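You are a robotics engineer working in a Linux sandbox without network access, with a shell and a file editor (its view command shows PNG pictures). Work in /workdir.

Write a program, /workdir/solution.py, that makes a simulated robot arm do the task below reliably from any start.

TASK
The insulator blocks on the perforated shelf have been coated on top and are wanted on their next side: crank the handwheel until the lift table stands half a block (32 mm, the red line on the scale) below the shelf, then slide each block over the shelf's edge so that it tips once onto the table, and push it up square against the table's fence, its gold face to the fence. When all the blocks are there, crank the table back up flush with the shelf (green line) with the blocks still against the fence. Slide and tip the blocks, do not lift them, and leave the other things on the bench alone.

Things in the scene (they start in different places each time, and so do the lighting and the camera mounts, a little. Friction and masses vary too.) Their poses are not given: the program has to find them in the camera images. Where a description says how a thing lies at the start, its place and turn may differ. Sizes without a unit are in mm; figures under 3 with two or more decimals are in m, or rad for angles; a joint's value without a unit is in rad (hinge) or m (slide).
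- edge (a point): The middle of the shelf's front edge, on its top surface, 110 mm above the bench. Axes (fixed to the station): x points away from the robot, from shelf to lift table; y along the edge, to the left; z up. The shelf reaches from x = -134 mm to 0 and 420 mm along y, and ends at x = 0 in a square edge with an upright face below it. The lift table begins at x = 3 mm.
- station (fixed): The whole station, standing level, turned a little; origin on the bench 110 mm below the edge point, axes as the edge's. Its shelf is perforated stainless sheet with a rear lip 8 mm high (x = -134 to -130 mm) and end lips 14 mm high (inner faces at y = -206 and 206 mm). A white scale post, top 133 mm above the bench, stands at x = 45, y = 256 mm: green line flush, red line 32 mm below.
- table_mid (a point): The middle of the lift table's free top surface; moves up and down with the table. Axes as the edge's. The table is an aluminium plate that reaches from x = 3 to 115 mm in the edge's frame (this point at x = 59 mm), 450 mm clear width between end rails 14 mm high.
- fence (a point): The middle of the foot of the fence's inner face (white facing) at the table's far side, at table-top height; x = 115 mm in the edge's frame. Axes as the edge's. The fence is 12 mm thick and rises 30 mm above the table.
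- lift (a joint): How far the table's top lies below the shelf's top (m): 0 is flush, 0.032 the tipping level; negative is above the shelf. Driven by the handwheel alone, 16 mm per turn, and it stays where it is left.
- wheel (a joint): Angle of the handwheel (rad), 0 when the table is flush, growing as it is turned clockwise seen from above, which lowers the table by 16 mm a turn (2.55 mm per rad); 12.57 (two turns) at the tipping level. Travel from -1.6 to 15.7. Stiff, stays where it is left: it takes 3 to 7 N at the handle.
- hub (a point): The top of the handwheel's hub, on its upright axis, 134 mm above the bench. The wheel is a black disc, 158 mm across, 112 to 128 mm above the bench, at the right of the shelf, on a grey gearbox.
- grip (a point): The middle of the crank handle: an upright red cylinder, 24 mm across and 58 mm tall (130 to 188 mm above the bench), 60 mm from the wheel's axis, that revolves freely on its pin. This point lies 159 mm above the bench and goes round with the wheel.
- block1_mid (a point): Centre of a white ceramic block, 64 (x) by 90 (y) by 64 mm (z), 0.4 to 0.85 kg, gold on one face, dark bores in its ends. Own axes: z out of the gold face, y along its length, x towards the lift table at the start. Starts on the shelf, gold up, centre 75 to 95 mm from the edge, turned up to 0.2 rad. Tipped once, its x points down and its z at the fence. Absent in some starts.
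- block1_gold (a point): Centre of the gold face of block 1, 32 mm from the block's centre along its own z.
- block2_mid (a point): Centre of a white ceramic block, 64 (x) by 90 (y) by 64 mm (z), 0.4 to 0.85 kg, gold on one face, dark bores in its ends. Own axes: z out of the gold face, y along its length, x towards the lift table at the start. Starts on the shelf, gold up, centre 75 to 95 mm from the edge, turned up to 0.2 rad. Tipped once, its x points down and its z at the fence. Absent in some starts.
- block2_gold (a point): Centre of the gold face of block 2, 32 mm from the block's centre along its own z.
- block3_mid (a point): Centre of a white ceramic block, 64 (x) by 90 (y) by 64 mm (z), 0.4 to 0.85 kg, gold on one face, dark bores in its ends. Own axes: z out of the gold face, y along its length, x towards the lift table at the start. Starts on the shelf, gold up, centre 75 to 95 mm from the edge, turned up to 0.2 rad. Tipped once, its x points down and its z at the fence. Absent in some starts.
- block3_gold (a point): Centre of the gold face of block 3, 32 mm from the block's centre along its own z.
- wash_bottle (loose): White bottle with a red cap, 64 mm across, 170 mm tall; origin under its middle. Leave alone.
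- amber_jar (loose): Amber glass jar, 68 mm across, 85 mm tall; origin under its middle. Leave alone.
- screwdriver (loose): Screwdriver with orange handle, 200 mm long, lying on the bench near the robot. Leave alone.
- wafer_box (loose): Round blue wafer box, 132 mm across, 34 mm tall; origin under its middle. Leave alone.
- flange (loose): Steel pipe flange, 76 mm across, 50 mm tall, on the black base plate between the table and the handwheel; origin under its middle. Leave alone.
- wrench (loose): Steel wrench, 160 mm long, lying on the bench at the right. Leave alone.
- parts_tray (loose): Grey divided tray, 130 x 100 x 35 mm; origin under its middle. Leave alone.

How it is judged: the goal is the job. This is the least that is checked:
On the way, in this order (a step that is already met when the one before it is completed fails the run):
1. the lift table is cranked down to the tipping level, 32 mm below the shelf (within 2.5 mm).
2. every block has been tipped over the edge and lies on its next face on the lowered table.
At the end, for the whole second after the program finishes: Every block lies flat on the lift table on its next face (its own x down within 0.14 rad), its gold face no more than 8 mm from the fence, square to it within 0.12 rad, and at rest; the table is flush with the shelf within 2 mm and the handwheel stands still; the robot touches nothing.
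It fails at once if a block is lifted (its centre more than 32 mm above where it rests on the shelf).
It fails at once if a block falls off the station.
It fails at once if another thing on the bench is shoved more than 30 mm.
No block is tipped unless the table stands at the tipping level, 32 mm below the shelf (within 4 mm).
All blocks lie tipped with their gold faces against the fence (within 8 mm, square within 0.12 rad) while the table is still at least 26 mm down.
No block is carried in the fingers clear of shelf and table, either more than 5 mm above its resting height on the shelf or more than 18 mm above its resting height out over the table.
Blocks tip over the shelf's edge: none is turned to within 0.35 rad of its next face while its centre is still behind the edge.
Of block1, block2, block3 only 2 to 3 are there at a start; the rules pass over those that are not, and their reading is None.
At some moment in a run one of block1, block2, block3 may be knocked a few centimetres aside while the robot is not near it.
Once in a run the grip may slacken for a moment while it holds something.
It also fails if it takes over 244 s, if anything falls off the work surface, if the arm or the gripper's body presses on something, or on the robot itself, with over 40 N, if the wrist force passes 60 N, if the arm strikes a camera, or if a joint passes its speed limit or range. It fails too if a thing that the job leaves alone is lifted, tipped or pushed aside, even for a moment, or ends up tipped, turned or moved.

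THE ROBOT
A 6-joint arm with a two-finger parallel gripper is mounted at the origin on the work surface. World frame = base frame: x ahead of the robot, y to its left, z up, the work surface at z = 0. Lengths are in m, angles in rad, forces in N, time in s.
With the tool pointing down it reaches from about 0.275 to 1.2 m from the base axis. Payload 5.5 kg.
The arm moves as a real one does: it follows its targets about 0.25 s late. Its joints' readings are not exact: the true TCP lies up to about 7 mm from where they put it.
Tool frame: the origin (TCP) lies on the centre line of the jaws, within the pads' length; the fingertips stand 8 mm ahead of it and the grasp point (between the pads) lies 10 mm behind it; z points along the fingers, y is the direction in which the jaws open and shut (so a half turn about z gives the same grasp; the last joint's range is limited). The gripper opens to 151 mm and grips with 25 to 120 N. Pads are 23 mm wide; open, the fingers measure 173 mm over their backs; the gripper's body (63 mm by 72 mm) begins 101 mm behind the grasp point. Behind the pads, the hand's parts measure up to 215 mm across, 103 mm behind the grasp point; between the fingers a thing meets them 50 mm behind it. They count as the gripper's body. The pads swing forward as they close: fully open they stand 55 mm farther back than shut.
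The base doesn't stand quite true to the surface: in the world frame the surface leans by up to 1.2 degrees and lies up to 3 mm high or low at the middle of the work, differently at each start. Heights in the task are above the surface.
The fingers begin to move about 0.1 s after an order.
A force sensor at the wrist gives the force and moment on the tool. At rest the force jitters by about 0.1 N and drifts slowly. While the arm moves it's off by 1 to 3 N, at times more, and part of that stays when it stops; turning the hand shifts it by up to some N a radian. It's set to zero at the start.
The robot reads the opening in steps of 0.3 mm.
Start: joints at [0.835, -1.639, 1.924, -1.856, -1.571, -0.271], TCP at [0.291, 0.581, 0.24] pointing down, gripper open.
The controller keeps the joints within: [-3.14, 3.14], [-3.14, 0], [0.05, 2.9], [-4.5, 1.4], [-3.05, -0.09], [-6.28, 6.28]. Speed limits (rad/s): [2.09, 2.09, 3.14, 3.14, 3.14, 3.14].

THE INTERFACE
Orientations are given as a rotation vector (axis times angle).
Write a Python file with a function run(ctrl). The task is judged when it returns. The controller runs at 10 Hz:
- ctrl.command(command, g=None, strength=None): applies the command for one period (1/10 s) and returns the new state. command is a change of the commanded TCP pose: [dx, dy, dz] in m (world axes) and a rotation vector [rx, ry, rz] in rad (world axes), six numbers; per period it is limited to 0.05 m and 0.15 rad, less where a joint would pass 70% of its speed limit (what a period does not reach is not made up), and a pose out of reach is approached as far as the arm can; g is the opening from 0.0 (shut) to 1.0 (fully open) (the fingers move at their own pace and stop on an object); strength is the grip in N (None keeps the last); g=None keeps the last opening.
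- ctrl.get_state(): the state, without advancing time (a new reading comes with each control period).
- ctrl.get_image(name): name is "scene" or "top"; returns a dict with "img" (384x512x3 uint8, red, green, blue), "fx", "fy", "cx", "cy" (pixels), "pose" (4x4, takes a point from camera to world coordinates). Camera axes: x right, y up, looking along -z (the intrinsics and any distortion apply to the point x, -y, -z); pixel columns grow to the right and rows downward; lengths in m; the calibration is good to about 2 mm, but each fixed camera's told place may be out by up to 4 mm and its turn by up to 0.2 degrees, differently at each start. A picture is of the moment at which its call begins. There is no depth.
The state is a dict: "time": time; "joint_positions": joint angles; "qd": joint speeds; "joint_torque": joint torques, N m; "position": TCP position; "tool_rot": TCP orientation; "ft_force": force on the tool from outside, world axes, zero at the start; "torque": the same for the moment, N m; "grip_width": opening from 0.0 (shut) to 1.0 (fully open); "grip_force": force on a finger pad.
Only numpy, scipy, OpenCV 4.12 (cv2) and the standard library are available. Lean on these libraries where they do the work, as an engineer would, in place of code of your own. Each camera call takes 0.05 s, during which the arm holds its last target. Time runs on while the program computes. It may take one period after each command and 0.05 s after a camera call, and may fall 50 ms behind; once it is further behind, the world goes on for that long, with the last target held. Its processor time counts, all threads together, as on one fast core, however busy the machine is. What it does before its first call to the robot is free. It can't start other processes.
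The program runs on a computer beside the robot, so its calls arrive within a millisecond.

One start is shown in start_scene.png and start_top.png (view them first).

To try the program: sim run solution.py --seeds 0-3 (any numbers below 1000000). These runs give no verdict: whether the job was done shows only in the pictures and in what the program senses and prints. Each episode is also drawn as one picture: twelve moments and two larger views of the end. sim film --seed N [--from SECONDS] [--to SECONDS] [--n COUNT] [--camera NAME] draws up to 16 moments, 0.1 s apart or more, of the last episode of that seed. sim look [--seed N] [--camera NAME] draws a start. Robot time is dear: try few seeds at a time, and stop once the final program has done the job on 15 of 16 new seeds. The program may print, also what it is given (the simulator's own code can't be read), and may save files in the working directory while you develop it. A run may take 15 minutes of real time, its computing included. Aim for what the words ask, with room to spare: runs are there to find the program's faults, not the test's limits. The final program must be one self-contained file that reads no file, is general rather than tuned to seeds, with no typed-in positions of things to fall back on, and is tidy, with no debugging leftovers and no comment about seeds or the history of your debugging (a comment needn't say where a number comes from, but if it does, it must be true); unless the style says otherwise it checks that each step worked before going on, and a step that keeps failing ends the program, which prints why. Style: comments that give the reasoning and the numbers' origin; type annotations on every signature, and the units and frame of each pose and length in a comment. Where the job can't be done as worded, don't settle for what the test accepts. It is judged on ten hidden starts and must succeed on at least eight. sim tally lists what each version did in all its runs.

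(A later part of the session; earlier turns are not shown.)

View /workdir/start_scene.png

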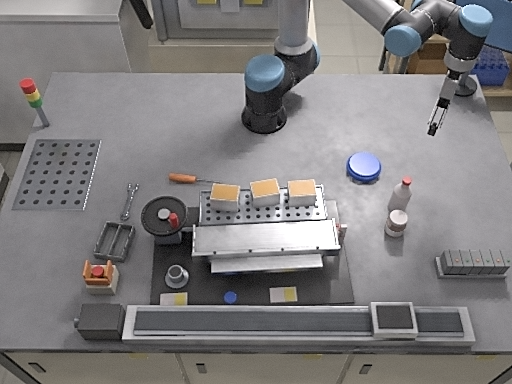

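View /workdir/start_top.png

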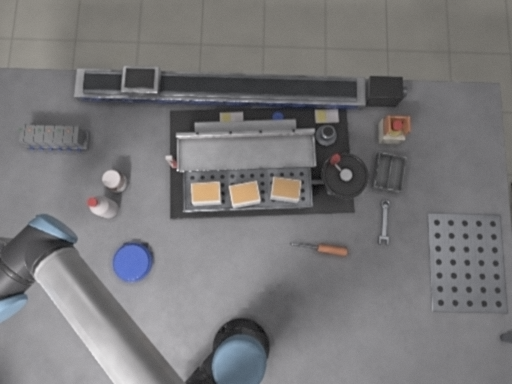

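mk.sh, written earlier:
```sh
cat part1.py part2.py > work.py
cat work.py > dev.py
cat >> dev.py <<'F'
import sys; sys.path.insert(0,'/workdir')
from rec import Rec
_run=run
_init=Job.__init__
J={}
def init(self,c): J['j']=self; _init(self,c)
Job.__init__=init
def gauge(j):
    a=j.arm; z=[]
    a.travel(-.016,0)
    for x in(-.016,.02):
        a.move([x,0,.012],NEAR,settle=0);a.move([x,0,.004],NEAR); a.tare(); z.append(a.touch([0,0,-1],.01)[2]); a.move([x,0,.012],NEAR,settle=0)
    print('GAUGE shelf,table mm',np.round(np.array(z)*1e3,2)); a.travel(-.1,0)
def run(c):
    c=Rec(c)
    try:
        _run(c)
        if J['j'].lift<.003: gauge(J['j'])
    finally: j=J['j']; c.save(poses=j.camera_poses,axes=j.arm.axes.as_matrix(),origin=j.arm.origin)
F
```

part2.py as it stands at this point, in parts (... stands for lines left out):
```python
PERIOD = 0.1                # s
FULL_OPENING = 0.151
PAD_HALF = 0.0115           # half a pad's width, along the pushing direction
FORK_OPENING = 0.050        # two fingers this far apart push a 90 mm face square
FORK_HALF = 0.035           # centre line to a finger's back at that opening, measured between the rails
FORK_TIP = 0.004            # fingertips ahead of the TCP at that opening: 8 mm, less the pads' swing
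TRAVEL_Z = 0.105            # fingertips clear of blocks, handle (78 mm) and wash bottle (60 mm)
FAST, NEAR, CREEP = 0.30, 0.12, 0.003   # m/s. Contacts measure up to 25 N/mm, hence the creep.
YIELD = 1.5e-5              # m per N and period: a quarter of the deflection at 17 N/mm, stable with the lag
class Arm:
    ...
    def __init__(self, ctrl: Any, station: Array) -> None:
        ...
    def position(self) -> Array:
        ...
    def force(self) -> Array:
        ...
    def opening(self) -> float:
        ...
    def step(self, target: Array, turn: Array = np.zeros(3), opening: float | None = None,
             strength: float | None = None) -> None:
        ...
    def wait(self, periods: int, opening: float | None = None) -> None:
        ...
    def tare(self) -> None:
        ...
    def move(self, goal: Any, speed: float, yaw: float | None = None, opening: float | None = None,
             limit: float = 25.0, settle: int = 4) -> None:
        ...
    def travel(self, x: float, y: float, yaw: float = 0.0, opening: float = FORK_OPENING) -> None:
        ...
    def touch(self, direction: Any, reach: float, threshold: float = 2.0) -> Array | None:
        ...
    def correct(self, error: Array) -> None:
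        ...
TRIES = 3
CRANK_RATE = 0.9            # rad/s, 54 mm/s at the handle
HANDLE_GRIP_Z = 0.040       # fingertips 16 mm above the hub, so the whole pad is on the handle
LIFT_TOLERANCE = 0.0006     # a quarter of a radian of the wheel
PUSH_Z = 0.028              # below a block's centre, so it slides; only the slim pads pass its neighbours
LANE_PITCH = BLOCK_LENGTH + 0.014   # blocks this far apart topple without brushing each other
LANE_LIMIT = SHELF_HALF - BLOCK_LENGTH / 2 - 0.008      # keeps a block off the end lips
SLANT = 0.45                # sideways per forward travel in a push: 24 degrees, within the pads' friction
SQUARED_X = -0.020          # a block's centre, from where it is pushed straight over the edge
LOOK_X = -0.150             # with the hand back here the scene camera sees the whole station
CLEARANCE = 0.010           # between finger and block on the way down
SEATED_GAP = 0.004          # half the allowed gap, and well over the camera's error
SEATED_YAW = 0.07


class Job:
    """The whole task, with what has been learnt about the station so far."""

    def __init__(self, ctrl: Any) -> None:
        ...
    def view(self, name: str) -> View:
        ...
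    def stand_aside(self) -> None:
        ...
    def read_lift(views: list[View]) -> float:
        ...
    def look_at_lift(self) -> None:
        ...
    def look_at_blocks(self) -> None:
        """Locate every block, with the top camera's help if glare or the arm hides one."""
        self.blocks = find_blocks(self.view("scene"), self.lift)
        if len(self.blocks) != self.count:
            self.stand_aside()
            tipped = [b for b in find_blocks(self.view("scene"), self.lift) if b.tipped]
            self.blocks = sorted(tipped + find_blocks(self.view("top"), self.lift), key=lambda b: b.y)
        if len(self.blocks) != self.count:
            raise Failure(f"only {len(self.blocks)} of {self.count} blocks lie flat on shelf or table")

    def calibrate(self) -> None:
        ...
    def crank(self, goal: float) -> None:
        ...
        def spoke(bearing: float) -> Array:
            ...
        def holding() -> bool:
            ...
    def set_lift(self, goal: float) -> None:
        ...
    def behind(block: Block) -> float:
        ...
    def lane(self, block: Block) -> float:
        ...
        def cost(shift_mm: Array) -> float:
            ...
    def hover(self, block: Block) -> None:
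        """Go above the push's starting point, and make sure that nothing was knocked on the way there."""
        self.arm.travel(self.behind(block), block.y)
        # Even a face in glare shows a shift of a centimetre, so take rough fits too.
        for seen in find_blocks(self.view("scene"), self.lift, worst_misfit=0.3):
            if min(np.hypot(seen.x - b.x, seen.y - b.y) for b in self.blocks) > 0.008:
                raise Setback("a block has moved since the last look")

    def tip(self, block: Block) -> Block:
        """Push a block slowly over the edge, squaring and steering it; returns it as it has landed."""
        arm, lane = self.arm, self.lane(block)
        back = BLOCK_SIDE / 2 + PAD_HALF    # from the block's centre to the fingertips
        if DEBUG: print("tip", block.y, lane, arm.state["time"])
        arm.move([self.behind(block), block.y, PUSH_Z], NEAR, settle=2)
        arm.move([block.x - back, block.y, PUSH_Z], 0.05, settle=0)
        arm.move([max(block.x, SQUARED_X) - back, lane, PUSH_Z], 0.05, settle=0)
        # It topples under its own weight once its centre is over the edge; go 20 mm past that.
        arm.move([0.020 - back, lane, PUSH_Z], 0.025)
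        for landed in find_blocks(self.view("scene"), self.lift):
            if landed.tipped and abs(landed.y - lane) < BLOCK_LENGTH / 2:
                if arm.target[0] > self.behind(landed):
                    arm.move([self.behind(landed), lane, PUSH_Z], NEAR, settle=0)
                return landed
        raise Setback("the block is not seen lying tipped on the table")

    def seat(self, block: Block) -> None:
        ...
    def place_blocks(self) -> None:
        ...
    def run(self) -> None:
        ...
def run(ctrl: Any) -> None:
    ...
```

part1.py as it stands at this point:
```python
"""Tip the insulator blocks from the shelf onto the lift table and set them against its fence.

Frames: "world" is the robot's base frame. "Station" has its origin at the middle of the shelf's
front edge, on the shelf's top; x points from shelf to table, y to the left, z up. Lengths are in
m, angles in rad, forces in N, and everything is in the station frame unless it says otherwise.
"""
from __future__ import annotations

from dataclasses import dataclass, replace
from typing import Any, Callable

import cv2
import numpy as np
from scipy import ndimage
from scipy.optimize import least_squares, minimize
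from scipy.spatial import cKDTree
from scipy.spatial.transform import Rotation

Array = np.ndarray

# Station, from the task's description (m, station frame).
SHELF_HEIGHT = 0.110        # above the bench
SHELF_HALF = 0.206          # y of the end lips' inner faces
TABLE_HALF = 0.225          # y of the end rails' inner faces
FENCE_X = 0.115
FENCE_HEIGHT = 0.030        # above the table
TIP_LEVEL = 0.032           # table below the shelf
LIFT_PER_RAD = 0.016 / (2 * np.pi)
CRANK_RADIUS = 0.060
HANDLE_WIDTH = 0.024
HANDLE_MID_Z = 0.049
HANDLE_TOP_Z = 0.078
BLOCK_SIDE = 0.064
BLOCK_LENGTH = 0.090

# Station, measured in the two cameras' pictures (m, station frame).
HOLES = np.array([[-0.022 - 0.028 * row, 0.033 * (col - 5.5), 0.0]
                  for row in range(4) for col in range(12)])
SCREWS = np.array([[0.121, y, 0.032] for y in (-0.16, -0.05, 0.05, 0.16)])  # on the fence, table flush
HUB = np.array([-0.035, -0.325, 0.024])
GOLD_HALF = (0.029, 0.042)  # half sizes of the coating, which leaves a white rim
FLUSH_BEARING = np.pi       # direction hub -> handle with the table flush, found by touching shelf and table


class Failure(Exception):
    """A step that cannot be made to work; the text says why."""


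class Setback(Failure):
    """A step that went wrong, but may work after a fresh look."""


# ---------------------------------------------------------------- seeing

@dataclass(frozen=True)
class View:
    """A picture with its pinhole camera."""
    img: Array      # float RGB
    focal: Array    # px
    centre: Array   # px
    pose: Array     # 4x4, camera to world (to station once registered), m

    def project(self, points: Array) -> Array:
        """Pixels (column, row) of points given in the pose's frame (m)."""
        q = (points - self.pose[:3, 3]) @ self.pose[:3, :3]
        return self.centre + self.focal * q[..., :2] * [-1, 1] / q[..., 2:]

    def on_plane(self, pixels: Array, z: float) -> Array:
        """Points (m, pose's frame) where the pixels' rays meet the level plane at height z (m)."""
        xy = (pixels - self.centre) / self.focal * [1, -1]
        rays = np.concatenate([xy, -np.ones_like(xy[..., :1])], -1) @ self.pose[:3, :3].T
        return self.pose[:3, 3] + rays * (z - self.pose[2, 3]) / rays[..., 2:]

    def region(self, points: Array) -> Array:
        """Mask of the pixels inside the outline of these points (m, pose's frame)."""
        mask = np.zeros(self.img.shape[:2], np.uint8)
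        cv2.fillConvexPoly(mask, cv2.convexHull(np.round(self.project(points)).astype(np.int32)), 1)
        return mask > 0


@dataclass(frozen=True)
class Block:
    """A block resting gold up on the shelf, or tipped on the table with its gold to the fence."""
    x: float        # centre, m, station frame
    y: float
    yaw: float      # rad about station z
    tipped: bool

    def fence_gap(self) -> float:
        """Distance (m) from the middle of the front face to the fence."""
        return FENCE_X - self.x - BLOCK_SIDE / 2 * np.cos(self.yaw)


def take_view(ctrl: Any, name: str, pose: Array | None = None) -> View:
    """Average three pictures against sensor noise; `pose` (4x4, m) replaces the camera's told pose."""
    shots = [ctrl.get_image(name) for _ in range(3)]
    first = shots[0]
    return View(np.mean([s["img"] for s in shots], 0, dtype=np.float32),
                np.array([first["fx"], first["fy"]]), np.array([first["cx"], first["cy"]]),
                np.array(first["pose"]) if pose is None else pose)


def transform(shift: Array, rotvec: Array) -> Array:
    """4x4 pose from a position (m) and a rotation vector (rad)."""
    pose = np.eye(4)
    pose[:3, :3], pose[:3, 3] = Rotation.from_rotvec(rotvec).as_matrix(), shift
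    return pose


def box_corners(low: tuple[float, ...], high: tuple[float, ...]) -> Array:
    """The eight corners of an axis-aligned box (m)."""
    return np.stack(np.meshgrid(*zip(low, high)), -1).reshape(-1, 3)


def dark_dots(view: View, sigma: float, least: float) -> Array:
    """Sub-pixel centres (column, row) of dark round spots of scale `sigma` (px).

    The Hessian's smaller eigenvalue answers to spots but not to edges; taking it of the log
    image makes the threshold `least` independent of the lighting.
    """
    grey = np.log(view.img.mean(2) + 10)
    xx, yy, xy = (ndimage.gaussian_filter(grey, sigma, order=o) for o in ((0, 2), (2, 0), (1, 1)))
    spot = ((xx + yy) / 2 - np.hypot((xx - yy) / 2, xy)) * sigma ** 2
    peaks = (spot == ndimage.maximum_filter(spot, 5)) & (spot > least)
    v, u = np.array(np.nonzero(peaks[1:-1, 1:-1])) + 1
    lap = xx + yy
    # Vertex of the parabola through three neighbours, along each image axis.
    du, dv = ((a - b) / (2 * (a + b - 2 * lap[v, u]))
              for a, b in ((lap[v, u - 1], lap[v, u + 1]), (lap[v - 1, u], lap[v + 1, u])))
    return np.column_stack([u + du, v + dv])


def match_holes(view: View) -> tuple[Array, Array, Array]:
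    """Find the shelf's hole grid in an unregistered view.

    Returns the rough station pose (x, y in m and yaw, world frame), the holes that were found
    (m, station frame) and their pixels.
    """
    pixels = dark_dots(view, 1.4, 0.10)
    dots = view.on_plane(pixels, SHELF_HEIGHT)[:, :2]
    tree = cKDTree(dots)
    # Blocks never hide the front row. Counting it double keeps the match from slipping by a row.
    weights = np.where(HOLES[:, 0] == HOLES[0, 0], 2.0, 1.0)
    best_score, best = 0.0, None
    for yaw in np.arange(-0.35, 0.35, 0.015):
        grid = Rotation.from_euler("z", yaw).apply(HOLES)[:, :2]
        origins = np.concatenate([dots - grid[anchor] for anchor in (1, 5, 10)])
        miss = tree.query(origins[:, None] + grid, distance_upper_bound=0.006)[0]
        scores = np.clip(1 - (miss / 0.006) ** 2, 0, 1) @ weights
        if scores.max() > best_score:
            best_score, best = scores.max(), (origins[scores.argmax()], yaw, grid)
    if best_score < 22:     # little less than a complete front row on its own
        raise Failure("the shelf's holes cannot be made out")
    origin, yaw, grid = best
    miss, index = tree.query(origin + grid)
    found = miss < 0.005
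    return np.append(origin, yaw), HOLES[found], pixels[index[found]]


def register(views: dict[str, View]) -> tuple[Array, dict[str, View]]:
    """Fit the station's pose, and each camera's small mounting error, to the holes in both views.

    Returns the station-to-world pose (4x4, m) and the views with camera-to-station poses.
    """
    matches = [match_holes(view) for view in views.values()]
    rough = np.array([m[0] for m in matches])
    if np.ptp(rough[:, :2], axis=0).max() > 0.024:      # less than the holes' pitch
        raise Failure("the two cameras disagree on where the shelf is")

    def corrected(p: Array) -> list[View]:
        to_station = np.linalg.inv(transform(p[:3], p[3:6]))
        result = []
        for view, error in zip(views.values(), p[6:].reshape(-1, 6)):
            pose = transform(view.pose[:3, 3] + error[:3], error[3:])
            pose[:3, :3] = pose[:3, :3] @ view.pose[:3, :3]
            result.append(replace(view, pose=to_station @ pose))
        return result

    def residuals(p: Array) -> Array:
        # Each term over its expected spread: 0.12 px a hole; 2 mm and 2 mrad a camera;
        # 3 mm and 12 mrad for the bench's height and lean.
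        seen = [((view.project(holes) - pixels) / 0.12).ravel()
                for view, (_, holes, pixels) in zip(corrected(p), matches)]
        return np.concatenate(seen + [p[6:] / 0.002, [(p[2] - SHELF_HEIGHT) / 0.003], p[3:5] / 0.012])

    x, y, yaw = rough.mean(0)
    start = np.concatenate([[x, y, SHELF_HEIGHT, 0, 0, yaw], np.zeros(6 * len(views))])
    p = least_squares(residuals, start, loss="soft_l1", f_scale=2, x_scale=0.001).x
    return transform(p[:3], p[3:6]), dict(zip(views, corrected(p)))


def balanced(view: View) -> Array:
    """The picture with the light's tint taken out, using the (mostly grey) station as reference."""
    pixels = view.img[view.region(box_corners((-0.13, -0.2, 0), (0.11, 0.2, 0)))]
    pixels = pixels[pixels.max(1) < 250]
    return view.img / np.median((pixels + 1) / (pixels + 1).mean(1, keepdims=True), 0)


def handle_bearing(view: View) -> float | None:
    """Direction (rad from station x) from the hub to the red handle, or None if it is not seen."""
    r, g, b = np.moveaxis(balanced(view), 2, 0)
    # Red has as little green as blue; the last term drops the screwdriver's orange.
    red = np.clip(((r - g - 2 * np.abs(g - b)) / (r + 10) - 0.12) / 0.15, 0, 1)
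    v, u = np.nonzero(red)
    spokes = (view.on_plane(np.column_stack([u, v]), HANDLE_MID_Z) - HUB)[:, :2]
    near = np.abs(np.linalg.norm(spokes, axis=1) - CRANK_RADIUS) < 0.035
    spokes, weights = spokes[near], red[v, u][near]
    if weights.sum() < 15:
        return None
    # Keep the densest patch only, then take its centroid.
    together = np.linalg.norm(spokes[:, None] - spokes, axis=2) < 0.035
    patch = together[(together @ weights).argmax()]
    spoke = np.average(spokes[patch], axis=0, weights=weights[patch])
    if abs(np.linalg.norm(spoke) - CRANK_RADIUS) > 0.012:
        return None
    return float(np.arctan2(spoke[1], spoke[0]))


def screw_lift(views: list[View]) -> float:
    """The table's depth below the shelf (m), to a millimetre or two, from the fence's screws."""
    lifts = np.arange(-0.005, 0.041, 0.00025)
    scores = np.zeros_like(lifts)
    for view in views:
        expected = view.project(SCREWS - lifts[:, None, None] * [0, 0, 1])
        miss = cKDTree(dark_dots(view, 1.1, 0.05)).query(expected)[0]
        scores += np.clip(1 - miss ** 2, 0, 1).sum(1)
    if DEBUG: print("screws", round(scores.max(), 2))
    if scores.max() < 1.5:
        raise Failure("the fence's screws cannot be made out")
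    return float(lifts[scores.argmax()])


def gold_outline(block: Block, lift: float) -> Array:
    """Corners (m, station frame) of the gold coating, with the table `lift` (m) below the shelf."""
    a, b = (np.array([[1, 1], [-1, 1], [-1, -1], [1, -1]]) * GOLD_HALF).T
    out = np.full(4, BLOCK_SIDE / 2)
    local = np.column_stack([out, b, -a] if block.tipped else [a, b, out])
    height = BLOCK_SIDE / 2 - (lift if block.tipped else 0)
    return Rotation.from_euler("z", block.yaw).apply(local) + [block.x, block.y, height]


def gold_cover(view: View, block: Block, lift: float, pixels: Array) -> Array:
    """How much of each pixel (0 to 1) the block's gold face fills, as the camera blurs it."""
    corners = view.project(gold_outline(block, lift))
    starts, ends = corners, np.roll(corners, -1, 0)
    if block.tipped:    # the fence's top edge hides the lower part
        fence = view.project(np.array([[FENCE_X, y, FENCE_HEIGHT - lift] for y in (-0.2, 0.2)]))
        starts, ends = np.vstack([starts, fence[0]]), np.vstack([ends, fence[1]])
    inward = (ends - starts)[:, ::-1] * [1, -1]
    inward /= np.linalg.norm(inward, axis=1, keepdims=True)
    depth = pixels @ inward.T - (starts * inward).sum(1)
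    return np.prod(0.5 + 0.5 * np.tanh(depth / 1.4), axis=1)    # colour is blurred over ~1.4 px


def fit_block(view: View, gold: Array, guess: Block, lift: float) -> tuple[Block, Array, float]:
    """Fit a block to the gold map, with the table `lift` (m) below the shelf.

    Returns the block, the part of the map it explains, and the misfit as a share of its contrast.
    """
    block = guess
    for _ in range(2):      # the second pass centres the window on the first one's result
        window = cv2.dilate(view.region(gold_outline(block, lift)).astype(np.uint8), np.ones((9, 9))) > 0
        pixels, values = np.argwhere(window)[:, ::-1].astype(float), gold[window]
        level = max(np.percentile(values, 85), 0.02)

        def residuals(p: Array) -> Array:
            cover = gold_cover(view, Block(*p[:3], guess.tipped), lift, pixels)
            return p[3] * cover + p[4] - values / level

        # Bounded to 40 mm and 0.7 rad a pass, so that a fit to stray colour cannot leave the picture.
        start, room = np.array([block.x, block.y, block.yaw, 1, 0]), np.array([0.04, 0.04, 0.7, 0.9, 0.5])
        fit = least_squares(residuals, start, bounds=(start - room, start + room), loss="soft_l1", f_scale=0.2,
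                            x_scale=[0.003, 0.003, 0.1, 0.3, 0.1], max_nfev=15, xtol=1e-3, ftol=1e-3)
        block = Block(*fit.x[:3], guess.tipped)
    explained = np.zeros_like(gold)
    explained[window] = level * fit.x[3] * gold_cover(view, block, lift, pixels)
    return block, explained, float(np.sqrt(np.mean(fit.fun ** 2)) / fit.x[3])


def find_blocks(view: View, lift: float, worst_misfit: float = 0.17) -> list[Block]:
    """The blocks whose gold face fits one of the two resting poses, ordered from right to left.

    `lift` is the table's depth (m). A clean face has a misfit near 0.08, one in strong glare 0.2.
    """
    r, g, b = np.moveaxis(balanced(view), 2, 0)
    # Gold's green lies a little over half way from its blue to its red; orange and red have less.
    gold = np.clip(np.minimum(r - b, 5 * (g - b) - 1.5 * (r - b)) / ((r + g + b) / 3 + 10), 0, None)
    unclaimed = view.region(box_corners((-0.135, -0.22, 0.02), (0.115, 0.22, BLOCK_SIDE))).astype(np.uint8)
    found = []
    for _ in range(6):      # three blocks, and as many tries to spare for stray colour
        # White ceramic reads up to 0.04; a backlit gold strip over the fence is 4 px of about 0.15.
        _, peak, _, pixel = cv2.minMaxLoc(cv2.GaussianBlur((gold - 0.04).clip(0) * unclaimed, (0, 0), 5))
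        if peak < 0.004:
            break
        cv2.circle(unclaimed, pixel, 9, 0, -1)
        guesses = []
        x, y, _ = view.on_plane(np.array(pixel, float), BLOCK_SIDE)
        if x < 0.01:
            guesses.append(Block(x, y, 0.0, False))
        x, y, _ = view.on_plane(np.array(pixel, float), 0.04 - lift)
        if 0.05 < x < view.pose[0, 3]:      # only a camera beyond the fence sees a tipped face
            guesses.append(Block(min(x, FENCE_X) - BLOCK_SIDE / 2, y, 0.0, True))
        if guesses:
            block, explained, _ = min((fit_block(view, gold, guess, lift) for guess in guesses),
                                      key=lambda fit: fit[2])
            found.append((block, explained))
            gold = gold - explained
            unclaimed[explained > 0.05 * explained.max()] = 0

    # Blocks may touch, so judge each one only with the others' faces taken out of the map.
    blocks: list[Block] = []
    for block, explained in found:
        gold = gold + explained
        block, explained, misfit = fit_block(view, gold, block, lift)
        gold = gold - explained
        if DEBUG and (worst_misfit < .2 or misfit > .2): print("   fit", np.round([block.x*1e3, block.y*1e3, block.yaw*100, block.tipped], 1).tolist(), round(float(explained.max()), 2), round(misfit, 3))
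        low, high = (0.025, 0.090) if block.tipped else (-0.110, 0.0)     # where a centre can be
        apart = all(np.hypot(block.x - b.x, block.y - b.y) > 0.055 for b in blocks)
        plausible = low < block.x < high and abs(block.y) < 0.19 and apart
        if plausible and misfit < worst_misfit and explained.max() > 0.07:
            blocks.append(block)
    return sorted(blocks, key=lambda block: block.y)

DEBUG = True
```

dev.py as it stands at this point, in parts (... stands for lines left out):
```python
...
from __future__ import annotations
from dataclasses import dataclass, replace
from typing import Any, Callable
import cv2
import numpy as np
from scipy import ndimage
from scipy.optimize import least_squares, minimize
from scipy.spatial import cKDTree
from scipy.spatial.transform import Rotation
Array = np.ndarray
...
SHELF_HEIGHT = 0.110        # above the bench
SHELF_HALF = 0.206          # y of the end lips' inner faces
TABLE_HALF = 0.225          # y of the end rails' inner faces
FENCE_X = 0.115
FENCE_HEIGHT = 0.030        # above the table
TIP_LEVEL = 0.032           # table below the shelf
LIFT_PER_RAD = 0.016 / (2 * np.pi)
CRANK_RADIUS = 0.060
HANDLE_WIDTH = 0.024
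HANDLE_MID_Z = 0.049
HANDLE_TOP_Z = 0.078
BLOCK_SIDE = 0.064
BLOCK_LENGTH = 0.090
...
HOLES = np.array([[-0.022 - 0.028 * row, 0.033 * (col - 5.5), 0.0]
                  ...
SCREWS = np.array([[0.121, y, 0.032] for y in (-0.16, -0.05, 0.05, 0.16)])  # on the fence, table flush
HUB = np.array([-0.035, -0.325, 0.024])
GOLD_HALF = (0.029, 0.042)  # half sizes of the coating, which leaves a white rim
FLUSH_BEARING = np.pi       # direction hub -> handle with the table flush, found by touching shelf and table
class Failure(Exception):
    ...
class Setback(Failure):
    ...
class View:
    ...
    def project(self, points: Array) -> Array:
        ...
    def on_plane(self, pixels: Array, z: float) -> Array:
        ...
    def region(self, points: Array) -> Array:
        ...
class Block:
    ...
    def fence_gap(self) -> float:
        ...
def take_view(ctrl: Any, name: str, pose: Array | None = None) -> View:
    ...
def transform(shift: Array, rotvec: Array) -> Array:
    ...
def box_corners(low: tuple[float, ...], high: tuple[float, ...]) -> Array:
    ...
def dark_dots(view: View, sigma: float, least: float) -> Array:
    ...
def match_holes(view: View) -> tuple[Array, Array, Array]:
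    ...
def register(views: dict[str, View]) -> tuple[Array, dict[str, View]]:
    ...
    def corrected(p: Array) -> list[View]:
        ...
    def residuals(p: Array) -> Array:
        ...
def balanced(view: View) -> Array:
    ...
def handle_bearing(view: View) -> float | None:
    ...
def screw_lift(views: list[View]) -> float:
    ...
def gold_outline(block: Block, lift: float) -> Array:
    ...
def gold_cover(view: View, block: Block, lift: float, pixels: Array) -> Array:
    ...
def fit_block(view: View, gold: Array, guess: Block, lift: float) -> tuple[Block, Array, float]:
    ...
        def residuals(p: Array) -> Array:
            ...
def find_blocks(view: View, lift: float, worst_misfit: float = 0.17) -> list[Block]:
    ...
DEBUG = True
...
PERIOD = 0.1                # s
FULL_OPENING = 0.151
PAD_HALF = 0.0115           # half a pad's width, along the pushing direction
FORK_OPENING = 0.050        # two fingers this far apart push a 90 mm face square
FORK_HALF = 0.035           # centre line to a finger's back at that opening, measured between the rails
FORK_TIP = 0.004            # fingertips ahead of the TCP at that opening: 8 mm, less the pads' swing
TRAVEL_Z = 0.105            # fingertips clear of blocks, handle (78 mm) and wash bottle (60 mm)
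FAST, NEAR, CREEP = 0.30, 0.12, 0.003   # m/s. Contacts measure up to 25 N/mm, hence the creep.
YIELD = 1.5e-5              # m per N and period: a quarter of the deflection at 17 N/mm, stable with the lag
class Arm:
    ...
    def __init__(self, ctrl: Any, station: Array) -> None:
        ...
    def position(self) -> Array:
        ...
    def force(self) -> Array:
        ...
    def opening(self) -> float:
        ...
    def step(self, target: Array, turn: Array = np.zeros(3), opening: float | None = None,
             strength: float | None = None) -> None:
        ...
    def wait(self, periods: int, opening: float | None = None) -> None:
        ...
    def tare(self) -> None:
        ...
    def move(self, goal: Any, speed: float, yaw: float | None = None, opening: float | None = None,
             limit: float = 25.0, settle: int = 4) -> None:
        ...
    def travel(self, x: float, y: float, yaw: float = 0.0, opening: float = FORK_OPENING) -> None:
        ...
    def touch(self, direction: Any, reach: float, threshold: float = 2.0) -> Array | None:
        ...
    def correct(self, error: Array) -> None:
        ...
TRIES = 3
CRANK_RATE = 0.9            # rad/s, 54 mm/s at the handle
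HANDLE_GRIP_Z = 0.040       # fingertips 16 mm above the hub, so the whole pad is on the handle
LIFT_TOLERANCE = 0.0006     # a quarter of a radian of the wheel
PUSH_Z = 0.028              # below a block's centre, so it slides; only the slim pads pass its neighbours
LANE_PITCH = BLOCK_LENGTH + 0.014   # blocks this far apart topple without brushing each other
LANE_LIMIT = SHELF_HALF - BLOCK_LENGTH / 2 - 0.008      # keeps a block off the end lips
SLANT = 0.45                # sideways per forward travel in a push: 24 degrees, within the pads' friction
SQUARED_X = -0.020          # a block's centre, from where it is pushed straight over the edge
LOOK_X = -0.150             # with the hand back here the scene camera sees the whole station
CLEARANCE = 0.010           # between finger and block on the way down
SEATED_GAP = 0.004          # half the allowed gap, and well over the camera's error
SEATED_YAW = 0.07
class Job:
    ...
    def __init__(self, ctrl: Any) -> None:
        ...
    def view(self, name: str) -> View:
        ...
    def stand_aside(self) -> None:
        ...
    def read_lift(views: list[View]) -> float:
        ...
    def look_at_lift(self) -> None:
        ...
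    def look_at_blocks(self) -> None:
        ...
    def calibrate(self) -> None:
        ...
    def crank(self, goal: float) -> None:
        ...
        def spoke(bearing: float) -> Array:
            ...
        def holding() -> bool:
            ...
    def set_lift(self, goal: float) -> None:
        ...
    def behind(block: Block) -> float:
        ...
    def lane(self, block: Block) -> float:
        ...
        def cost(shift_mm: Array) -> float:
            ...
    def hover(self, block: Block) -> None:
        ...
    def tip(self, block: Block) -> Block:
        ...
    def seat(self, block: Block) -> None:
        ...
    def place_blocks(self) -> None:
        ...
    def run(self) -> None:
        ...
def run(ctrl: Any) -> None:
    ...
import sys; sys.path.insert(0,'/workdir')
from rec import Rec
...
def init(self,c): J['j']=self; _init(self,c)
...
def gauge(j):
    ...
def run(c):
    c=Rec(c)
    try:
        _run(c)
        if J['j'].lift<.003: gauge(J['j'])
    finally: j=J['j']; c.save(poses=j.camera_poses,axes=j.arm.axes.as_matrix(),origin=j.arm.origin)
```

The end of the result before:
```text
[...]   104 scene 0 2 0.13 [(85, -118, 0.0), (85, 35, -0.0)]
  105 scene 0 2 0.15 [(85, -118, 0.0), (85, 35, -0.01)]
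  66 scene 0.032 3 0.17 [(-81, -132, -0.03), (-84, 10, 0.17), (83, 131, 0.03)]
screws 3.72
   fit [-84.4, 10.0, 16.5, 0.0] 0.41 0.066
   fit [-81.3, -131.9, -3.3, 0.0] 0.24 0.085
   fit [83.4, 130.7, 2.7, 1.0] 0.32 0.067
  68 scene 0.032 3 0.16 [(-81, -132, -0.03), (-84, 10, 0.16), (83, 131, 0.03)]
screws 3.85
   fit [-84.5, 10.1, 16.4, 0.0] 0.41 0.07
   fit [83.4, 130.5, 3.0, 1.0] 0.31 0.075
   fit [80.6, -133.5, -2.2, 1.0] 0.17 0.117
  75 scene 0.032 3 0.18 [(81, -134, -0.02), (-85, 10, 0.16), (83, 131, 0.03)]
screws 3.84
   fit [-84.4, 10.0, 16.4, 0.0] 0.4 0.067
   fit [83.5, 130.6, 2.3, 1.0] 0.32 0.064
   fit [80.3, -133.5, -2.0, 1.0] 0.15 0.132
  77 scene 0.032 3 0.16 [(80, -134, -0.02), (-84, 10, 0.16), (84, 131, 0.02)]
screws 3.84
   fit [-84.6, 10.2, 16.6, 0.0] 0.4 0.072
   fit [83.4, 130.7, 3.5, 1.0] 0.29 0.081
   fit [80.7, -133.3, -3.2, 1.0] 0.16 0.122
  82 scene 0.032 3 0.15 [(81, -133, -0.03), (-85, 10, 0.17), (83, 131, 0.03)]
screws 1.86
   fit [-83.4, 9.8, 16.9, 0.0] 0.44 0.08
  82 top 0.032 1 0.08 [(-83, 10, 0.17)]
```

```bash
cd /workdir; python3 - <<'E'
s=open('part2.py').read()
s=s.replace('''for landed in find_blocks(self.view("scene"), self.lift):''','''for landed in find_blocks(self.view("scene"), self.lift, ROUGH_MISFIT):''')
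s=s.replace('''[b for b in find_blocks(self.view("scene"), self.lift) if b.tipped]''','''[b for b in find_blocks(self.view("scene"), self.lift, ROUGH_MISFIT) if b.tipped]''')
s=s.replace("worst_misfit=0.3)","ROUGH_MISFIT)")
s=s.replace("SEATED_GAP = ","ROUGH_MISFIT = 0.3          # accepts a face in glare or shadow, placed to some 4 mm\nSEATED_GAP = ")
open('part2.py','w').write(s)
s=open('part1.py').read()
s=s.replace('''        if DEBUG and (worst_misfit < .2 or misfit > .2): print("   fit", np.round([block.x*1e3, block.y*1e3, block.yaw*100, block.tipped], 1).tolist(), round(float(explained.max()), 2), round(misfit, 3))
''','''        if DEBUG: print(" ", np.round([block.x*1e3, block.y*1e3, block.yaw*100]).astype(int).tolist(), round(float(explained.max()), 2), round(misfit, 2), end=";")
''').replace("    return sorted(blocks, key=lambda block: block.y)","    if DEBUG: print()\n    return sorted(blocks, key=lambda block: block.y)")
open('part1.py','w').write(s)
E
sed -i "s/if J\['j'\].lift<.003: gauge/if False: gauge/" mk.sh; sh mk.sh; sim run dev.py --seeds 4-8
```

```text
seed 4: ran (125.78 s, 1.53 s of it while the program computed)
  peaks (forces smoothed over 0.04 s; joint_speed as a share of its limit): {'wrist_N': 17.89, 'joint_speed': 0.3}
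  printed:
    screws 7.06
    lift 0.008897446306829067 0.009250000000000012
      [-83, 10, 17] 0.43 0.08;  [-75, 127, -13] 0.43 0.08;  [-82, -133, -3] 0.42 0.08;
      [-75, 127, -14] 0.51 0.07;  [-85, 10, 16] 0.4 0.07;  [-82, -132, -3] 0.23 0.08;
    table 0.004596437055786943
    fence 0.0022040705046618703
    end rail -0.0019317373792864523
    crank 0.0 [-0.00020057 -0.00233398  0.01632948] 43.425
    screws 3.86
    lift 0.03195757151580515 0.03350000000000004
      [-75, 127, -13] 0.5 0.07;  [-84, 10, 16] 0.41 0.07;  [-81, -132, -3] 0.23 0.09;
      [-75, 127, -14] 0.5 0.06;  [-84, 10, 16] 0.41 0.07;  [-81, -132, -3] 0.23 0.09;
    tip 0.12697792305303285 0.12697792305303285 50.0083
      [-84, 10, 17] 0.41 0.07;  [-82, -132, -3] 0.23 0.09;  [83, 130, 4] 0.27 0.08;
    seat -0.0006412649118650235 62.6917
      [-84, 10, 17] 0.41 0.07;  [-81, -132, -3] 0.23 0.09;  [83, 131, 3] 0.28 0.07;
      [-84, 10, 16] 0.41 0.07;  [-81, -132, -3] 0.24 0.09;  [83, 131, 3] 0.32 0.07;
    tip -0.13220543370401816 -0.13220543370401816 67.725
      [-85, 10, 16] 0.41 0.07;  [83, 130, 3] 0.31 0.07;  [81, -134, -2] 0.17 0.12;
    seat -0.000888521106427162 80.3
      [-84, 10, 16] 0.4 0.07;  [84, 131, 2] 0.32 0.06;  [81, -133, -1] 0.16 0.12;
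      [-84, 10, 17] 0.39 0.07;  [83, 131, 2] 0.29 0.07;  [81, -134, -3] 0.15 0.13;
    tip 0.010020163208667311 0.010020163208667311 84.75
      [83, 130, 2] 0.31 0.06;  [82, 3, 2] 0.22 0.07;  [81, -134, -2] 0.18 0.1;
    seat -0.0006844350906022381 97.6583
      [84, 130, 2] 0.31 0.07;  [82, 3, 2] 0.22 0.07;  [81, -133, -2] 0.18 0.11;
    crank 0.0 [0.00037686 0.0010564  0.01718828] 120.7167
    screws 3.93
    lift 0.00013392830089713716 0.0025000000000000066
      [84, 130, 2] 0.3 0.05;  [81, 4, 2] 0.16 0.11;  [81, -134, -3] 0.15 0.12;
    Done: all blocks stand against the fence and the table is flush.
    data/r_1799215856.10.pkl
seed 5: ran (106.91 s, 1.01 s of it while the program computed)
  peaks (forces smoothed over 0.04 s; joint_speed as a share of its limit): {'wrist_N': 11.9, 'joint_speed': 0.27}
  printed:
    screws 7.79
    lift 0.008252100966303555 0.007500000000000011
      [-85, -136, -12] 0.47 0.07;  [-83, 127, 7] 0.46 0.07;
      [-83, 127, 7] 0.62 0.06;  [-85, -136, -11] 0.6 0.07;
    table 0.005771185239406847
    fence 0.0022239951139830932
    end rail -0.0007852645635924027
    crank 0.0 [-9.99853280e-05 -2.22105016e-03  1.52723033e-02] 43.1
    screws 3.81
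    lift 0.03194916230535407 0.031750000000000035
      [-84, -136, -11] 0.6 0.07;  [-83, 127, 7] 0.59 0.07;
      [-84, -136, -11] 0.61 0.06;  [-83, 127, 7] 0.59 0.07;
    tip 0.12735367664899389 0.12735367664899389 49.65
      [-77, -159, -4] 0.6 0.06;  [82, 121, -5] 0.47 0.06;
    seat -0.0006881131000178661 62.2
      [-77, -159, -4] 0.6 0.06;  [84, 121, 1] 0.44 0.09;
      [-77, -159, -4] 0.6 0.07;  [84, 121, 1] 0.44 0.09;
    tip -0.15910780592858745 -0.15311976090010915 67.3167
      [81, -155, -7] 0.47 0.07;  [84, 121, 1] 0.44 0.09;
    seat -0.00111079361253736 79.65
      [83, -155, -1] 0.44 0.11;  [84, 121, 1] 0.44 0.09;
    crank 0.0 [0.00022873 0.0004365  0.01731281] 101.8667
    screws 3.74
    lift 0.00016022113930980184 -0.0007499999999999963
      [83, -156, -2] 0.44 0.09;  [84, 121, 1] 0.41 0.06;
    Done: all blocks stand against the fence and the table is flush.
    data/r_1799215826.28.pkl
seed 6: ran (122.18 s, 1.43 s of it while the program computed)
  peaks (forces smoothed over 0.04 s; joint_speed as a share of its limit): {'wrist_N': 21.0, 'joint_speed': 0.34}
  printed:
    screws 7.1
    lift 0.005938367099018886 0.00625000000000001
      [-91, 129, 6] 0.44 0.08;  [-84, 9, 16] 0.43 0.07;  [-78, -140, -2] 0.41 0.07;
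      [-89, 130, 11] 0.48 0.09;  [-82, 8, 12] 0.4 0.1;  [-77, -140, -2] 0.28 0.09;
    table 0.006013322637501732
    fence -0.000570112981031351
    end rail 0.0004922792930279751
    crank 0.0 [ 0.00135441 -0.00277881  0.01651259] 41.3917
    screws 3.83
    lift 0.03186906099583536 0.033250000000000036
      [-89, 130, 9] 0.48 0.09;  [-83, 9, 10] 0.39 0.12;  [-68, -80, 4] 0.3 0.14;
      [-89, 130, 10] 0.48 0.09;  [-83, 9, 10] 0.39 0.12;  [-67, -80, 4] 0.31 0.13;
    tip -0.08031547556076958 -0.0877092547170534 46.9667
      [-89, 130, 10] 0.48 0.09;  [-82, 7, 11] 0.41 0.1;  [80, -92, -5] 0.27 0.07;
    seat -0.0007734751924920596 59.2083
      [-89, 130, 10] 0.47 0.09;  [-83, 9, 11] 0.38 0.1;  [82, -92, -1] 0.22 0.07;
      [-89, 130, 10] 0.47 0.09;  [-83, 9, 11] 0.39 0.1;  [82, -92, -1] 0.21 0.07;
    tip 0.009305095055893806 0.01175835009879863 63.4333
      [-89, 129, 10] 0.48 0.08;  [80, 5, 9] 0.33 0.07;  [83, -90, -1] 0.28 0.07;
    seat -0.0006226720274171982 76.1917
      [-89, 130, 10] 0.46 0.09;  [82, 5, 3] 0.23 0.07;  [82, -91, -2] 0.2 0.07;
      [-89, 130, 10] 0.46 0.08;  [82, 4, 2] 0.23 0.07;  [82, -91, -2] 0.23 0.07;
    tip 0.12967714243313921 0.12967714243313921 80.525
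      [81, 126, -4] 0.36 0.1;  [82, 5, 2] 0.29 0.07;  [82, -90, -1] 0.26 0.07;
    seat -0.0004405709825849244 93.6083
      [83, 126, 1] 0.33 0.1;  [82, 5, 2] 0.24 0.06;  [82, -91, -2] 0.23 0.07;
    crank 0.0 [0.00033721 0.00133975 0.01690555] 117.1417
    screws 3.87
    lift 0.0001575824031880186 0.0015000000000000057
      [83, 127, 0] 0.32 0.06;  [83, 4, 3] 0.24 0.08;  [82, -91, 1] 0.19 0.07;
    Done: all blocks stand against the fence and the table is flush.
    data/r_1799215861.79.pkl
seed 7: ran (127.36 s, 2.01 s of it while the program computed)
  peaks (forces smoothed over 0.04 s; joint_speed as a share of its limit): {'wrist_N': 16.64, 'joint_speed': 0.31}
  printed:
    screws 6.41
    lift 0.008295886141554262 0.007250000000000011
      [-89, -122, 13] 0.42 0.09;  [-85, -5, -9] 0.38 0.07;  [-86, 130, 11] 0.41 0.08;  [-97, -14, -9] 0.08 0.35;
      [-90, -121, 12] 0.57 0.07;  [-86, -5, -10] 0.56 0.07;  [-85, 131, 11] 0.56 0.07;  [-72, -17, -9] 0.04 0.88;  [-73, -129, 16] 0.06 0.69;
    table 0.004283084843572227
    fence 0.003610662917261545
    end rail -0.0012386762783637706
    crank 0.0 [-0.00013509 -0.00288679  0.01532225] 44.2667
    screws 3.83
    lift 0.031919278776053994 0.031500000000000035
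      [-90, -121, 12] 0.56 0.09;  [-98, -18, -1] 0.56 0.08;  [-85, 131, 11] 0.56 0.07;  [-81, -32, 5] 0.05 0.95;  [-74, -129, 14] 0.07 0.56;
      [-90, -121, 12] 0.55 0.1;  [-97, -18, 0] 0.58 0.09;  [-85, 131, 11] 0.57 0.07;  [-80, -32, 7] 0.03 1.57;  [-74, -129, 13] 0.07 0.56;
    tip 0.13078581296348885 0.1307858129581569 50.9167
      [-90, -121, 12] 0.55 0.09;  [-98, -18, -1] 0.57 0.09;  [84, 128, 0] 0.45 0.08;  [-81, -32, 6] 0.04 1.07;  [-74, -129, 14] 0.07 0.57;
    seat -0.00034437574274830823 63.9917
      [-90, -121, 12] 0.56 0.1;  [-97, -18, 0] 0.57 0.09;  [84, 128, 0] 0.45 0.09;  [-80, -31, 7] 0.03 1.47;  [-74, -129, 14] 0.06 0.59;
      [-90, -121, 13] 0.57 0.09;  [-97, -18, 0] 0.57 0.08;  [84, 128, 0] 0.46 0.08;  [-80, -32, 6] 0.04 1.15;  [-74, -129, 15] 0.06 0.62;
    tip -0.12136506149231194 -0.12159788165207246 68.9833
      [-97, -18, 0] 0.56 0.07;  [84, 127, 0] 0.45 0.08;  [84, -126, -1] 0.47 0.12;  [-73, -20, 150] 0.04 0.94;
    seat -0.000970199632442284 81.9917
      [-97, -18, 0] 0.58 0.07;  [84, 127, 0] 0.45 0.08;  [84, -126, -1] 0.47 0.12;
      [-97, -18, 0] 0.59 0.07;  [84, 127, 0] 0.45 0.08;  [84, -126, -1] 0.47 0.12;
    tip -0.017991628233645564 -0.017991628233645564 86.225
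      [84, -19, 0] 0.46 0.1;  [84, 127, 0] 0.46 0.08;  [84, -125, -1] 0.47 0.12;
    seat -0.0006416039301817764 99.4167
      [84, 127, 0] 0.46 0.09;  [84, -19, 0] 0.46 0.1;  [84, -126, -1] 0.47 0.12;
    crank -0.0005220763675239937 [0.00043494 0.00042834 0.01745878] 122.2667
    screws 3.81
    lift 0.00017294058232428852 -0.0007499999999999963
      [84, -126, 0] 0.49 0.13;  [83, -19, 0] 0.46 0.1;  [84, 127, 1] 0.46 0.09;
    Done: all blocks stand against the fence and the table is flush.
    data/r_1799215849.71.pkl
seed 8: ran (125.55 s, 1.9 s of it while the program computed)
  peaks (forces smoothed over 0.04 s; joint_speed as a share of its limit): {'wrist_N': 15.11, 'joint_speed': 0.28}
  printed:
    screws 7.72
    lift 0.004604794811124208 0.0037500000000000077
      [-78, 128, -13] 0.48 0.08;  [-85, -6, 3] 0.47 0.08;  [-77, -133, -5] 0.47 0.09;
      [-79, 128, -13] 0.61 0.06;  [-86, -6, 3] 0.6 0.06;  [-78, -132, -5] 0.55 0.06;
    table 0.0031825151599598244
    fence -0.0013742756691247637
    end rail 0.00046623488865241147
    crank 0.0 [ 0.00163162 -0.00280978  0.01584608] 43.2
    screws 3.92
    lift 0.03194250653329268 0.031500000000000035
      [-78, 140, 8] 0.6 0.09;  [-77, 45, -6] 0.6 0.09;  [-78, -132, -5] 0.55 0.07;
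      [-76, 45, -7] 0.6 0.09;  [-78, 140, 7] 0.6 0.09;  [-78, -132, -5] 0.55 0.06;
    tip 0.0447797898747287 0.040494087070099695 49.3833
      [-78, 140, 8] 0.58 0.08;  [-78, -132, -5] 0.54 0.07;  [83, 39, 1] 0.38 0.09;
    seat -0.0009670347065423371 61.8417
      [-78, 140, 8] 0.58 0.06;  [-78, -132, -5] 0.54 0.07;  [83, 39, 1] 0.36 0.09;
      [-78, 140, 7] 0.59 0.06;  [-78, -132, -5] 0.55 0.07;  [83, 39, 1] 0.36 0.09;
    tip -0.13197126139922521 -0.1319712614001187 66.3667
      [-78, 141, 7] 0.59 0.07;  [83, 39, 1] 0.35 0.09;  [82, -133, 1] 0.34 0.07;
    seat -0.0009418800994183338 78.85
      [-78, 140, 7] 0.59 0.07;  [83, 39, 0] 0.36 0.1;  [83, -133, 1] 0.33 0.07;  [36, -130, -7] 0.03 0.45;  [40, 49, -17] 0.03 0.48;
      [-78, 140, 7] 0.59 0.07;  [83, 40, 0] 0.36 0.09;  [83, -133, 1] 0.32 0.07;  [37, 52, -27] 0.03 0.51;  [38, -132, -4] 0.03 0.45;
    tip 0.14044640276351106 0.14342076788401104 83.95
      [83, 40, -1] 0.37 0.1;  [83, 139, 1] 0.39 0.13;  [83, -133, 1] 0.32 0.08;  [39, 52, -26] 0.03 0.52;  [37, 153, -30] 0.03 0.51;  [30, -132, -3] 0.03 0.44;
    seat -0.001030199795202899 96.6
      [83, 40, -1] 0.36 0.1;  [83, 139, 1] 0.38 0.12;  [83, -133, 0] 0.33 0.07;  [39, 52, -25] 0.03 0.5;  [37, 153, -31] 0.03 0.49;  [38, -131, -6] 0.03 0.43;
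    crank 0.0 [0.00051717 0.00024656 0.0174218 ] 120.4083
    screws 3.9
    lift 0.00016049290279667429 4.336808689942018e-18
      [83, 139, 0] 0.36 0.1;  [83, 39, 1] 0.34 0.09;  [83, -132, -1] 0.33 0.09;  [39, 157, -37] 0.03 0.55;  [39, 49, -17] 0.03 0.52;  [41, -132, -3] 0.03 0.47;
    Done: all blocks stand against the fence and the table is flush.
    data/r_1799216000.18.pkl
seed 4 drawn, picture: /workdir/pics/film_21_4.png
seed 5 drawn, picture: /workdir/pics/film_21_5.png
seed 6 drawn, picture: /workdir/pics/film_21_6.png
seed 7 drawn, picture: /workdir/pics/film_21_7.png
seed 8 drawn, picture: /workdir/pics/film_21_8.png
5 run
```

```bash
cd /workdir; cat > an.py <<'E'
import pickle,sys,numpy as np
np.set_printoptions(precision=1,suppress=True,linewidth=200)
for f in sys.argv[1:]:
    d=pickle.load(open(f,'rb'))
    if 'axes' not in d: continue
    L=d['log'];t=np.array([s['time'] for s in L]);w=np.array([s['grip_width']*151 for s in L]);g=np.array([s['grip_force'] for s in L])
    F=np.array([s['ft_force'] for s in L])@d['axes'];P=(np.array([s['position'] for s in L])-d['origin'])@d['axes']*1e3;n=np.linalg.norm(F,axis=1)
    hold=(w<27)&(P[:,1]<-250); h=np.convolve(hold,np.ones(13),'same')>12.5
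    dip=h&(g<33)
    print(f,'crank max',n[hold].max().round(1),'shelf push max',n[(P[:,0]<-10)&(P[:,1]>-200)&(P[:,2]<100)].max().round(1) if t[-1]>60 else 0,'dips',t[dip],g[dip],w[dip])
E
python3 an.py data/r_*
```

View /workdir/pics/film_21_6.png

```text
data/r_1799215169.pkl crank max 14.8 shelf push max 0 dips [32.3 32.4] [27.6 27.6] [22.9 22.9]
data/r_1799215402.pkl crank max 16.0 shelf push max 2.8 dips [32.3 32.4] [27.6 27.6] [22.9 22.9]
data/r_1799215597.45.pkl crank max 14.8 shelf push max 2.2 dips [33.6 33.7] [28. 28.] [22.9 22.9]
data/r_1799215639.91.pkl crank max 22.2 shelf push max 6.6 dips [35.4 35.5] [27.  27.6] [22.9 22.9]
data/r_1799215640.19.pkl crank max 15.9 shelf push max 9.0 dips [32.8 32.9] [27.8 27.9] [22.9 22.9]
data/r_1799215826.28.pkl crank max 13.0 shelf push max 4.3 dips [32.4 32.5] [27.2 27.2] [22.9 22.9]
data/r_1799215849.71.pkl crank max 16.9 shelf push max 2.9 dips [34.9 35. ] [28.4 28.5] [22.9 22.9]
data/r_1799215856.10.pkl crank max 19.1 shelf push max 2.2 dips [33.6 33.7] [28. 28.] [22.9 22.9]
data/r_1799215861.79.pkl crank max 21.1 shelf push max 3.7 dips [] [] []
data/r_1799216000.18.pkl crank max 15.3 shelf push max 2.5 dips [35.2 35.3] [31.6 27.8] [22.6 22.9]
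```

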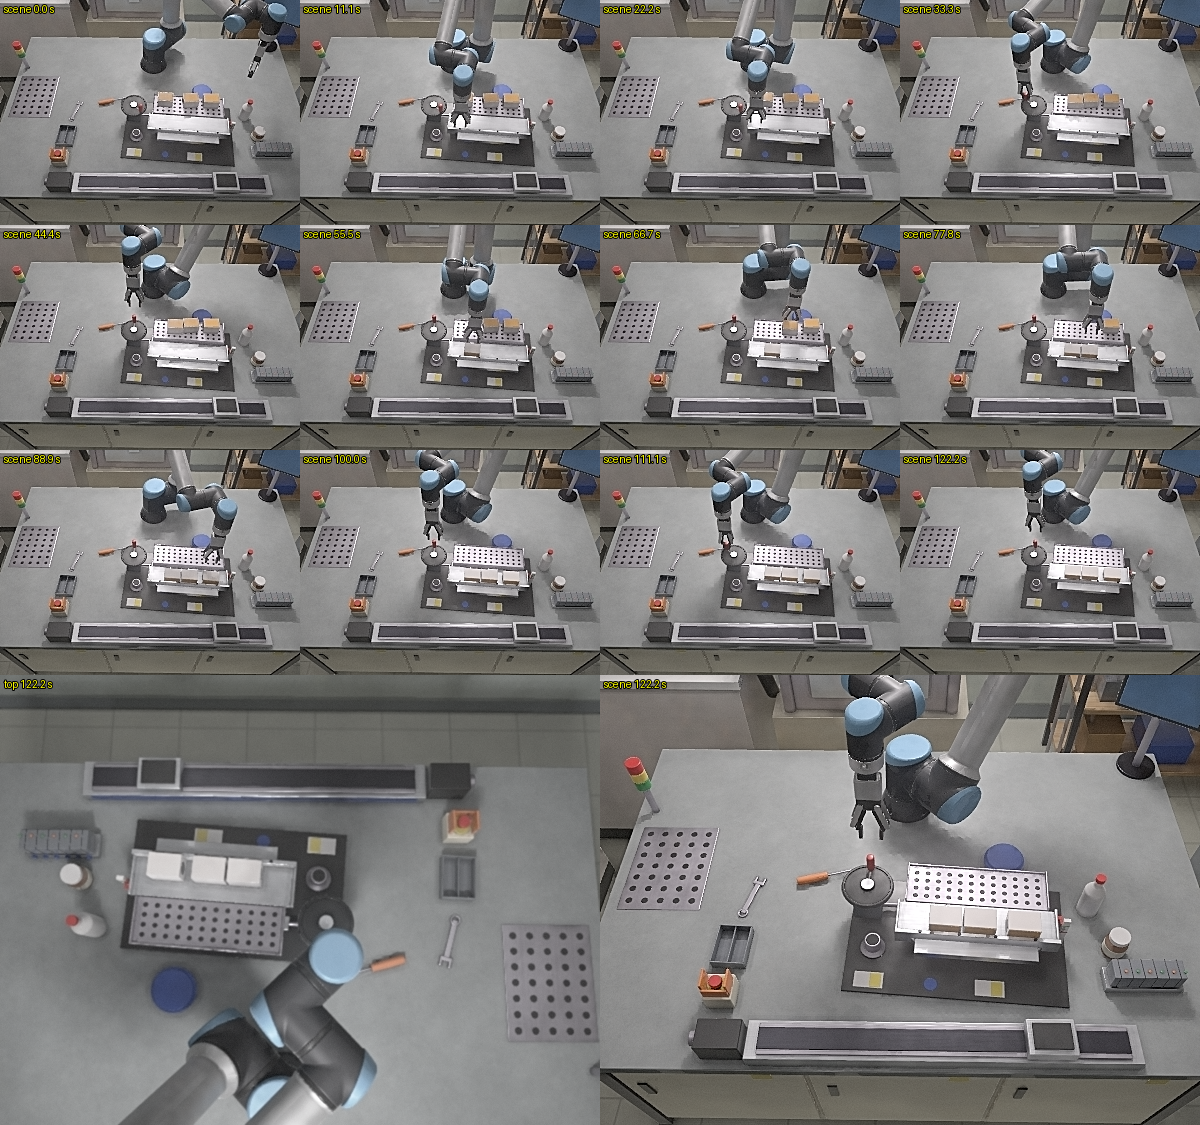

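```bash
cd /workdir; cat > an2.py <<'E'
import pickle,sys,numpy as np
np.set_printoptions(precision=1,suppress=True,linewidth=200)
d=pickle.load(open(sys.argv[1],'rb'))
L=d['log'];t=np.array([s['time'] for s in L]);w=np.array([s['grip_width']*151 for s in L]);g=np.array([s['grip_force'] for s in L])
F=np.array([s['ft_force'] for s in L])@d['axes'];P=(np.array([s['position'] for s in L])-d['origin'])@d['axes']*1e3
M=np.array([s['torque'] for s in L])@d['axes']
hold=(w<30)&(P[:,1]<-250);r=P[:,:2]-[-35,-325];a=np.arctan2(r[:,1],r[:,0])
print(np.c_[t,np.degrees(a),np.hypot(*r.T),P[:,2],F[:,0]*np.cos(a)+F[:,1]*np.sin(a),-F[:,0]*np.sin(a)+F[:,1]*np.cos(a),F[:,2],M[:,2]*10,g][hold][::6])
E
python3 an2.py data/r_1799215639.91.pkl
```

```text
[[  30.8   71.3   60.    40.    -0.2   -0.3   -0.2   -0.     0. ]
 [  31.4   71.2   60.1   40.2    0.8    2.4    4.9   -0.1   39.2]
 [  32.    69.8   60.1   40.3    1.     4.5    3.8   -0.1   39.6]
 [  32.6   52.5   60.7   40.3    9.1    4.8    2.5   -0.6   39.8]
 [  33.2   23.1   61.6   40.5   16.8    5.9   -5.7   -0.8   40. ]
 [  33.8   -7.    62.4   40.4   17.1    5.8   -9.3   -0.5   40.4]
 [  34.4  -36.9   62.5   40.3   12.4    4.6   -6.8   -0.    40.7]
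 [  35.   -66.7   61.7   40.2   11.2    4.7   -4.9    0.2   41. ]
 [  35.6  -97.    60.4   40.    11.8    4.2   -1.     0.4   44.2]
 [  36.2 -127.9   58.8   39.9   13.1    4.6    1.6    0.6   44.2]
 [  36.8 -159.7   57.4   39.9   14.5    4.8    7.5    0.5   44.8]
 [  37.4  167.7   56.8   40.    11.9    5.2   10.8    0.3   45.2]
 [  38.   135.1   57.    40.1    7.3    5.4    7.1    0.    44.9]
 [  38.6  103.1   58.1   40.2    7.1    5.5    5.3   -0.2   44.7]
 [  39.2   71.9   59.6   40.3    9.9    5.     2.1   -0.6   44.4]
 [  39.8   41.4   61.    40.5   10.8    6.1   -2.    -0.7   44.1]
 [  40.4   11.3   62.2   40.5   12.4    5.1   -6.6   -0.6   43.6]
 [  41.   -18.5   62.7   40.4   11.6    5.2   -7.    -0.3   43.4]
 [  41.6  -48.1   62.4   40.3    9.7    5.1   -5.1    0.    43.4]
 [  42.2  -78.    61.4   40.2    9.6    4.6   -5.9    0.3   43.6]
 [  42.8 -108.4   59.9   40.1   10.9    5.6   -2.9    0.4   43.9]
 [  43.4 -139.6   58.3   40.    12.7    4.7    1.5    0.5   44.5]
 [  44.  -167.9   57.3   39.9    9.1    4.7    5.6    0.4   44.8]
 [  44.6 -176.6   57.4   40.     0.3    4.6    0.     0.2   44.3]
 [  88.4 -178.4   59.8   40.5    1.8    2.3    5.2    0.    28.3]
 [  89.  -178.2   59.9   40.7   -0.3    0.2    3.1   -0.    39.5]
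 [  89.6 -167.8   60.1   40.7    2.4   -6.1    6.4   -0.1   39.9]
 [  90.2 -140.3   60.5   40.7    7.5   -6.8    2.     0.2   39.5]
 [  90.8 -110.    60.8   40.8    5.8   -6.5   -0.5    0.4   39.8]
 [  91.4  -79.7   60.9   40.9    6.8   -6.6   -3.4    0.2   39.9]
 [  92.   -49.3   60.8   41.     8.3   -6.7   -4.2    0.2   40. ]
 [  92.6  -18.7   60.4   41.     8.2   -7.1   -5.3    0.1   40.1]
 [  93.2   12.    59.9   41.     8.4   -7.    -4.2   -0.1   40.3]
 [  93.8   42.9   59.4   41.     9.4   -6.6    0.7   -0.2   40.7]
 [  94.4   74.2   58.9   40.9   10.3   -6.     4.9   -0.3   41.1]
 [  95.   105.8   58.7   40.8    9.1   -6.1    5.1   -0.2   41.5]
 [  95.6  137.2   58.8   40.8    7.7   -6.1    6.    -0.2   41.6]
 [  96.2  168.4   59.2   40.8    9.1   -5.9    6.    -0.    41.5]
 [  96.8 -160.8   59.9   40.8   10.2   -6.6    0.6    0.1   40.8]
 [  97.4 -130.2   60.4   40.8   11.1   -6.9   -4.3    0.3   40.4]
 [  98.   -99.6   60.7   40.9   11.2   -6.4   -6.2    0.4   40.4]
 [  98.6  -69.    60.8   41.     9.4   -6.6   -5.7    0.3   40.3]
 [  99.2  -38.5   60.6   41.     9.8   -6.7   -4.9    0.1   40.5]
 [  99.8   -7.8   60.2   41.    10.1   -5.7   -4.     0.1   40.6]
 [ 100.4   23.1   59.7   41.    10.    -6.7   -2.3   -0.1   40.9]
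 [ 101.    54.2   59.1   41.     9.7   -5.7    3.2   -0.2   41.4]
 [ 101.6   85.7   58.7   40.9   10.4   -5.7    5.7   -0.2   41.8]
 [ 102.2  117.3   58.7   40.8    9.5   -6.8    8.1   -0.3   42.1]
 [ 102.8  148.6   59.    40.8    7.8   -6.2    5.7   -0.1   42. ]
 [ 103.4  173.6   59.5   40.8    2.9   -6.7    0.3   -0.1   41.3]
 [ 104.   178.3   59.8   40.8   -0.6   -6.    -1.7   -0.2   41.1]]
```

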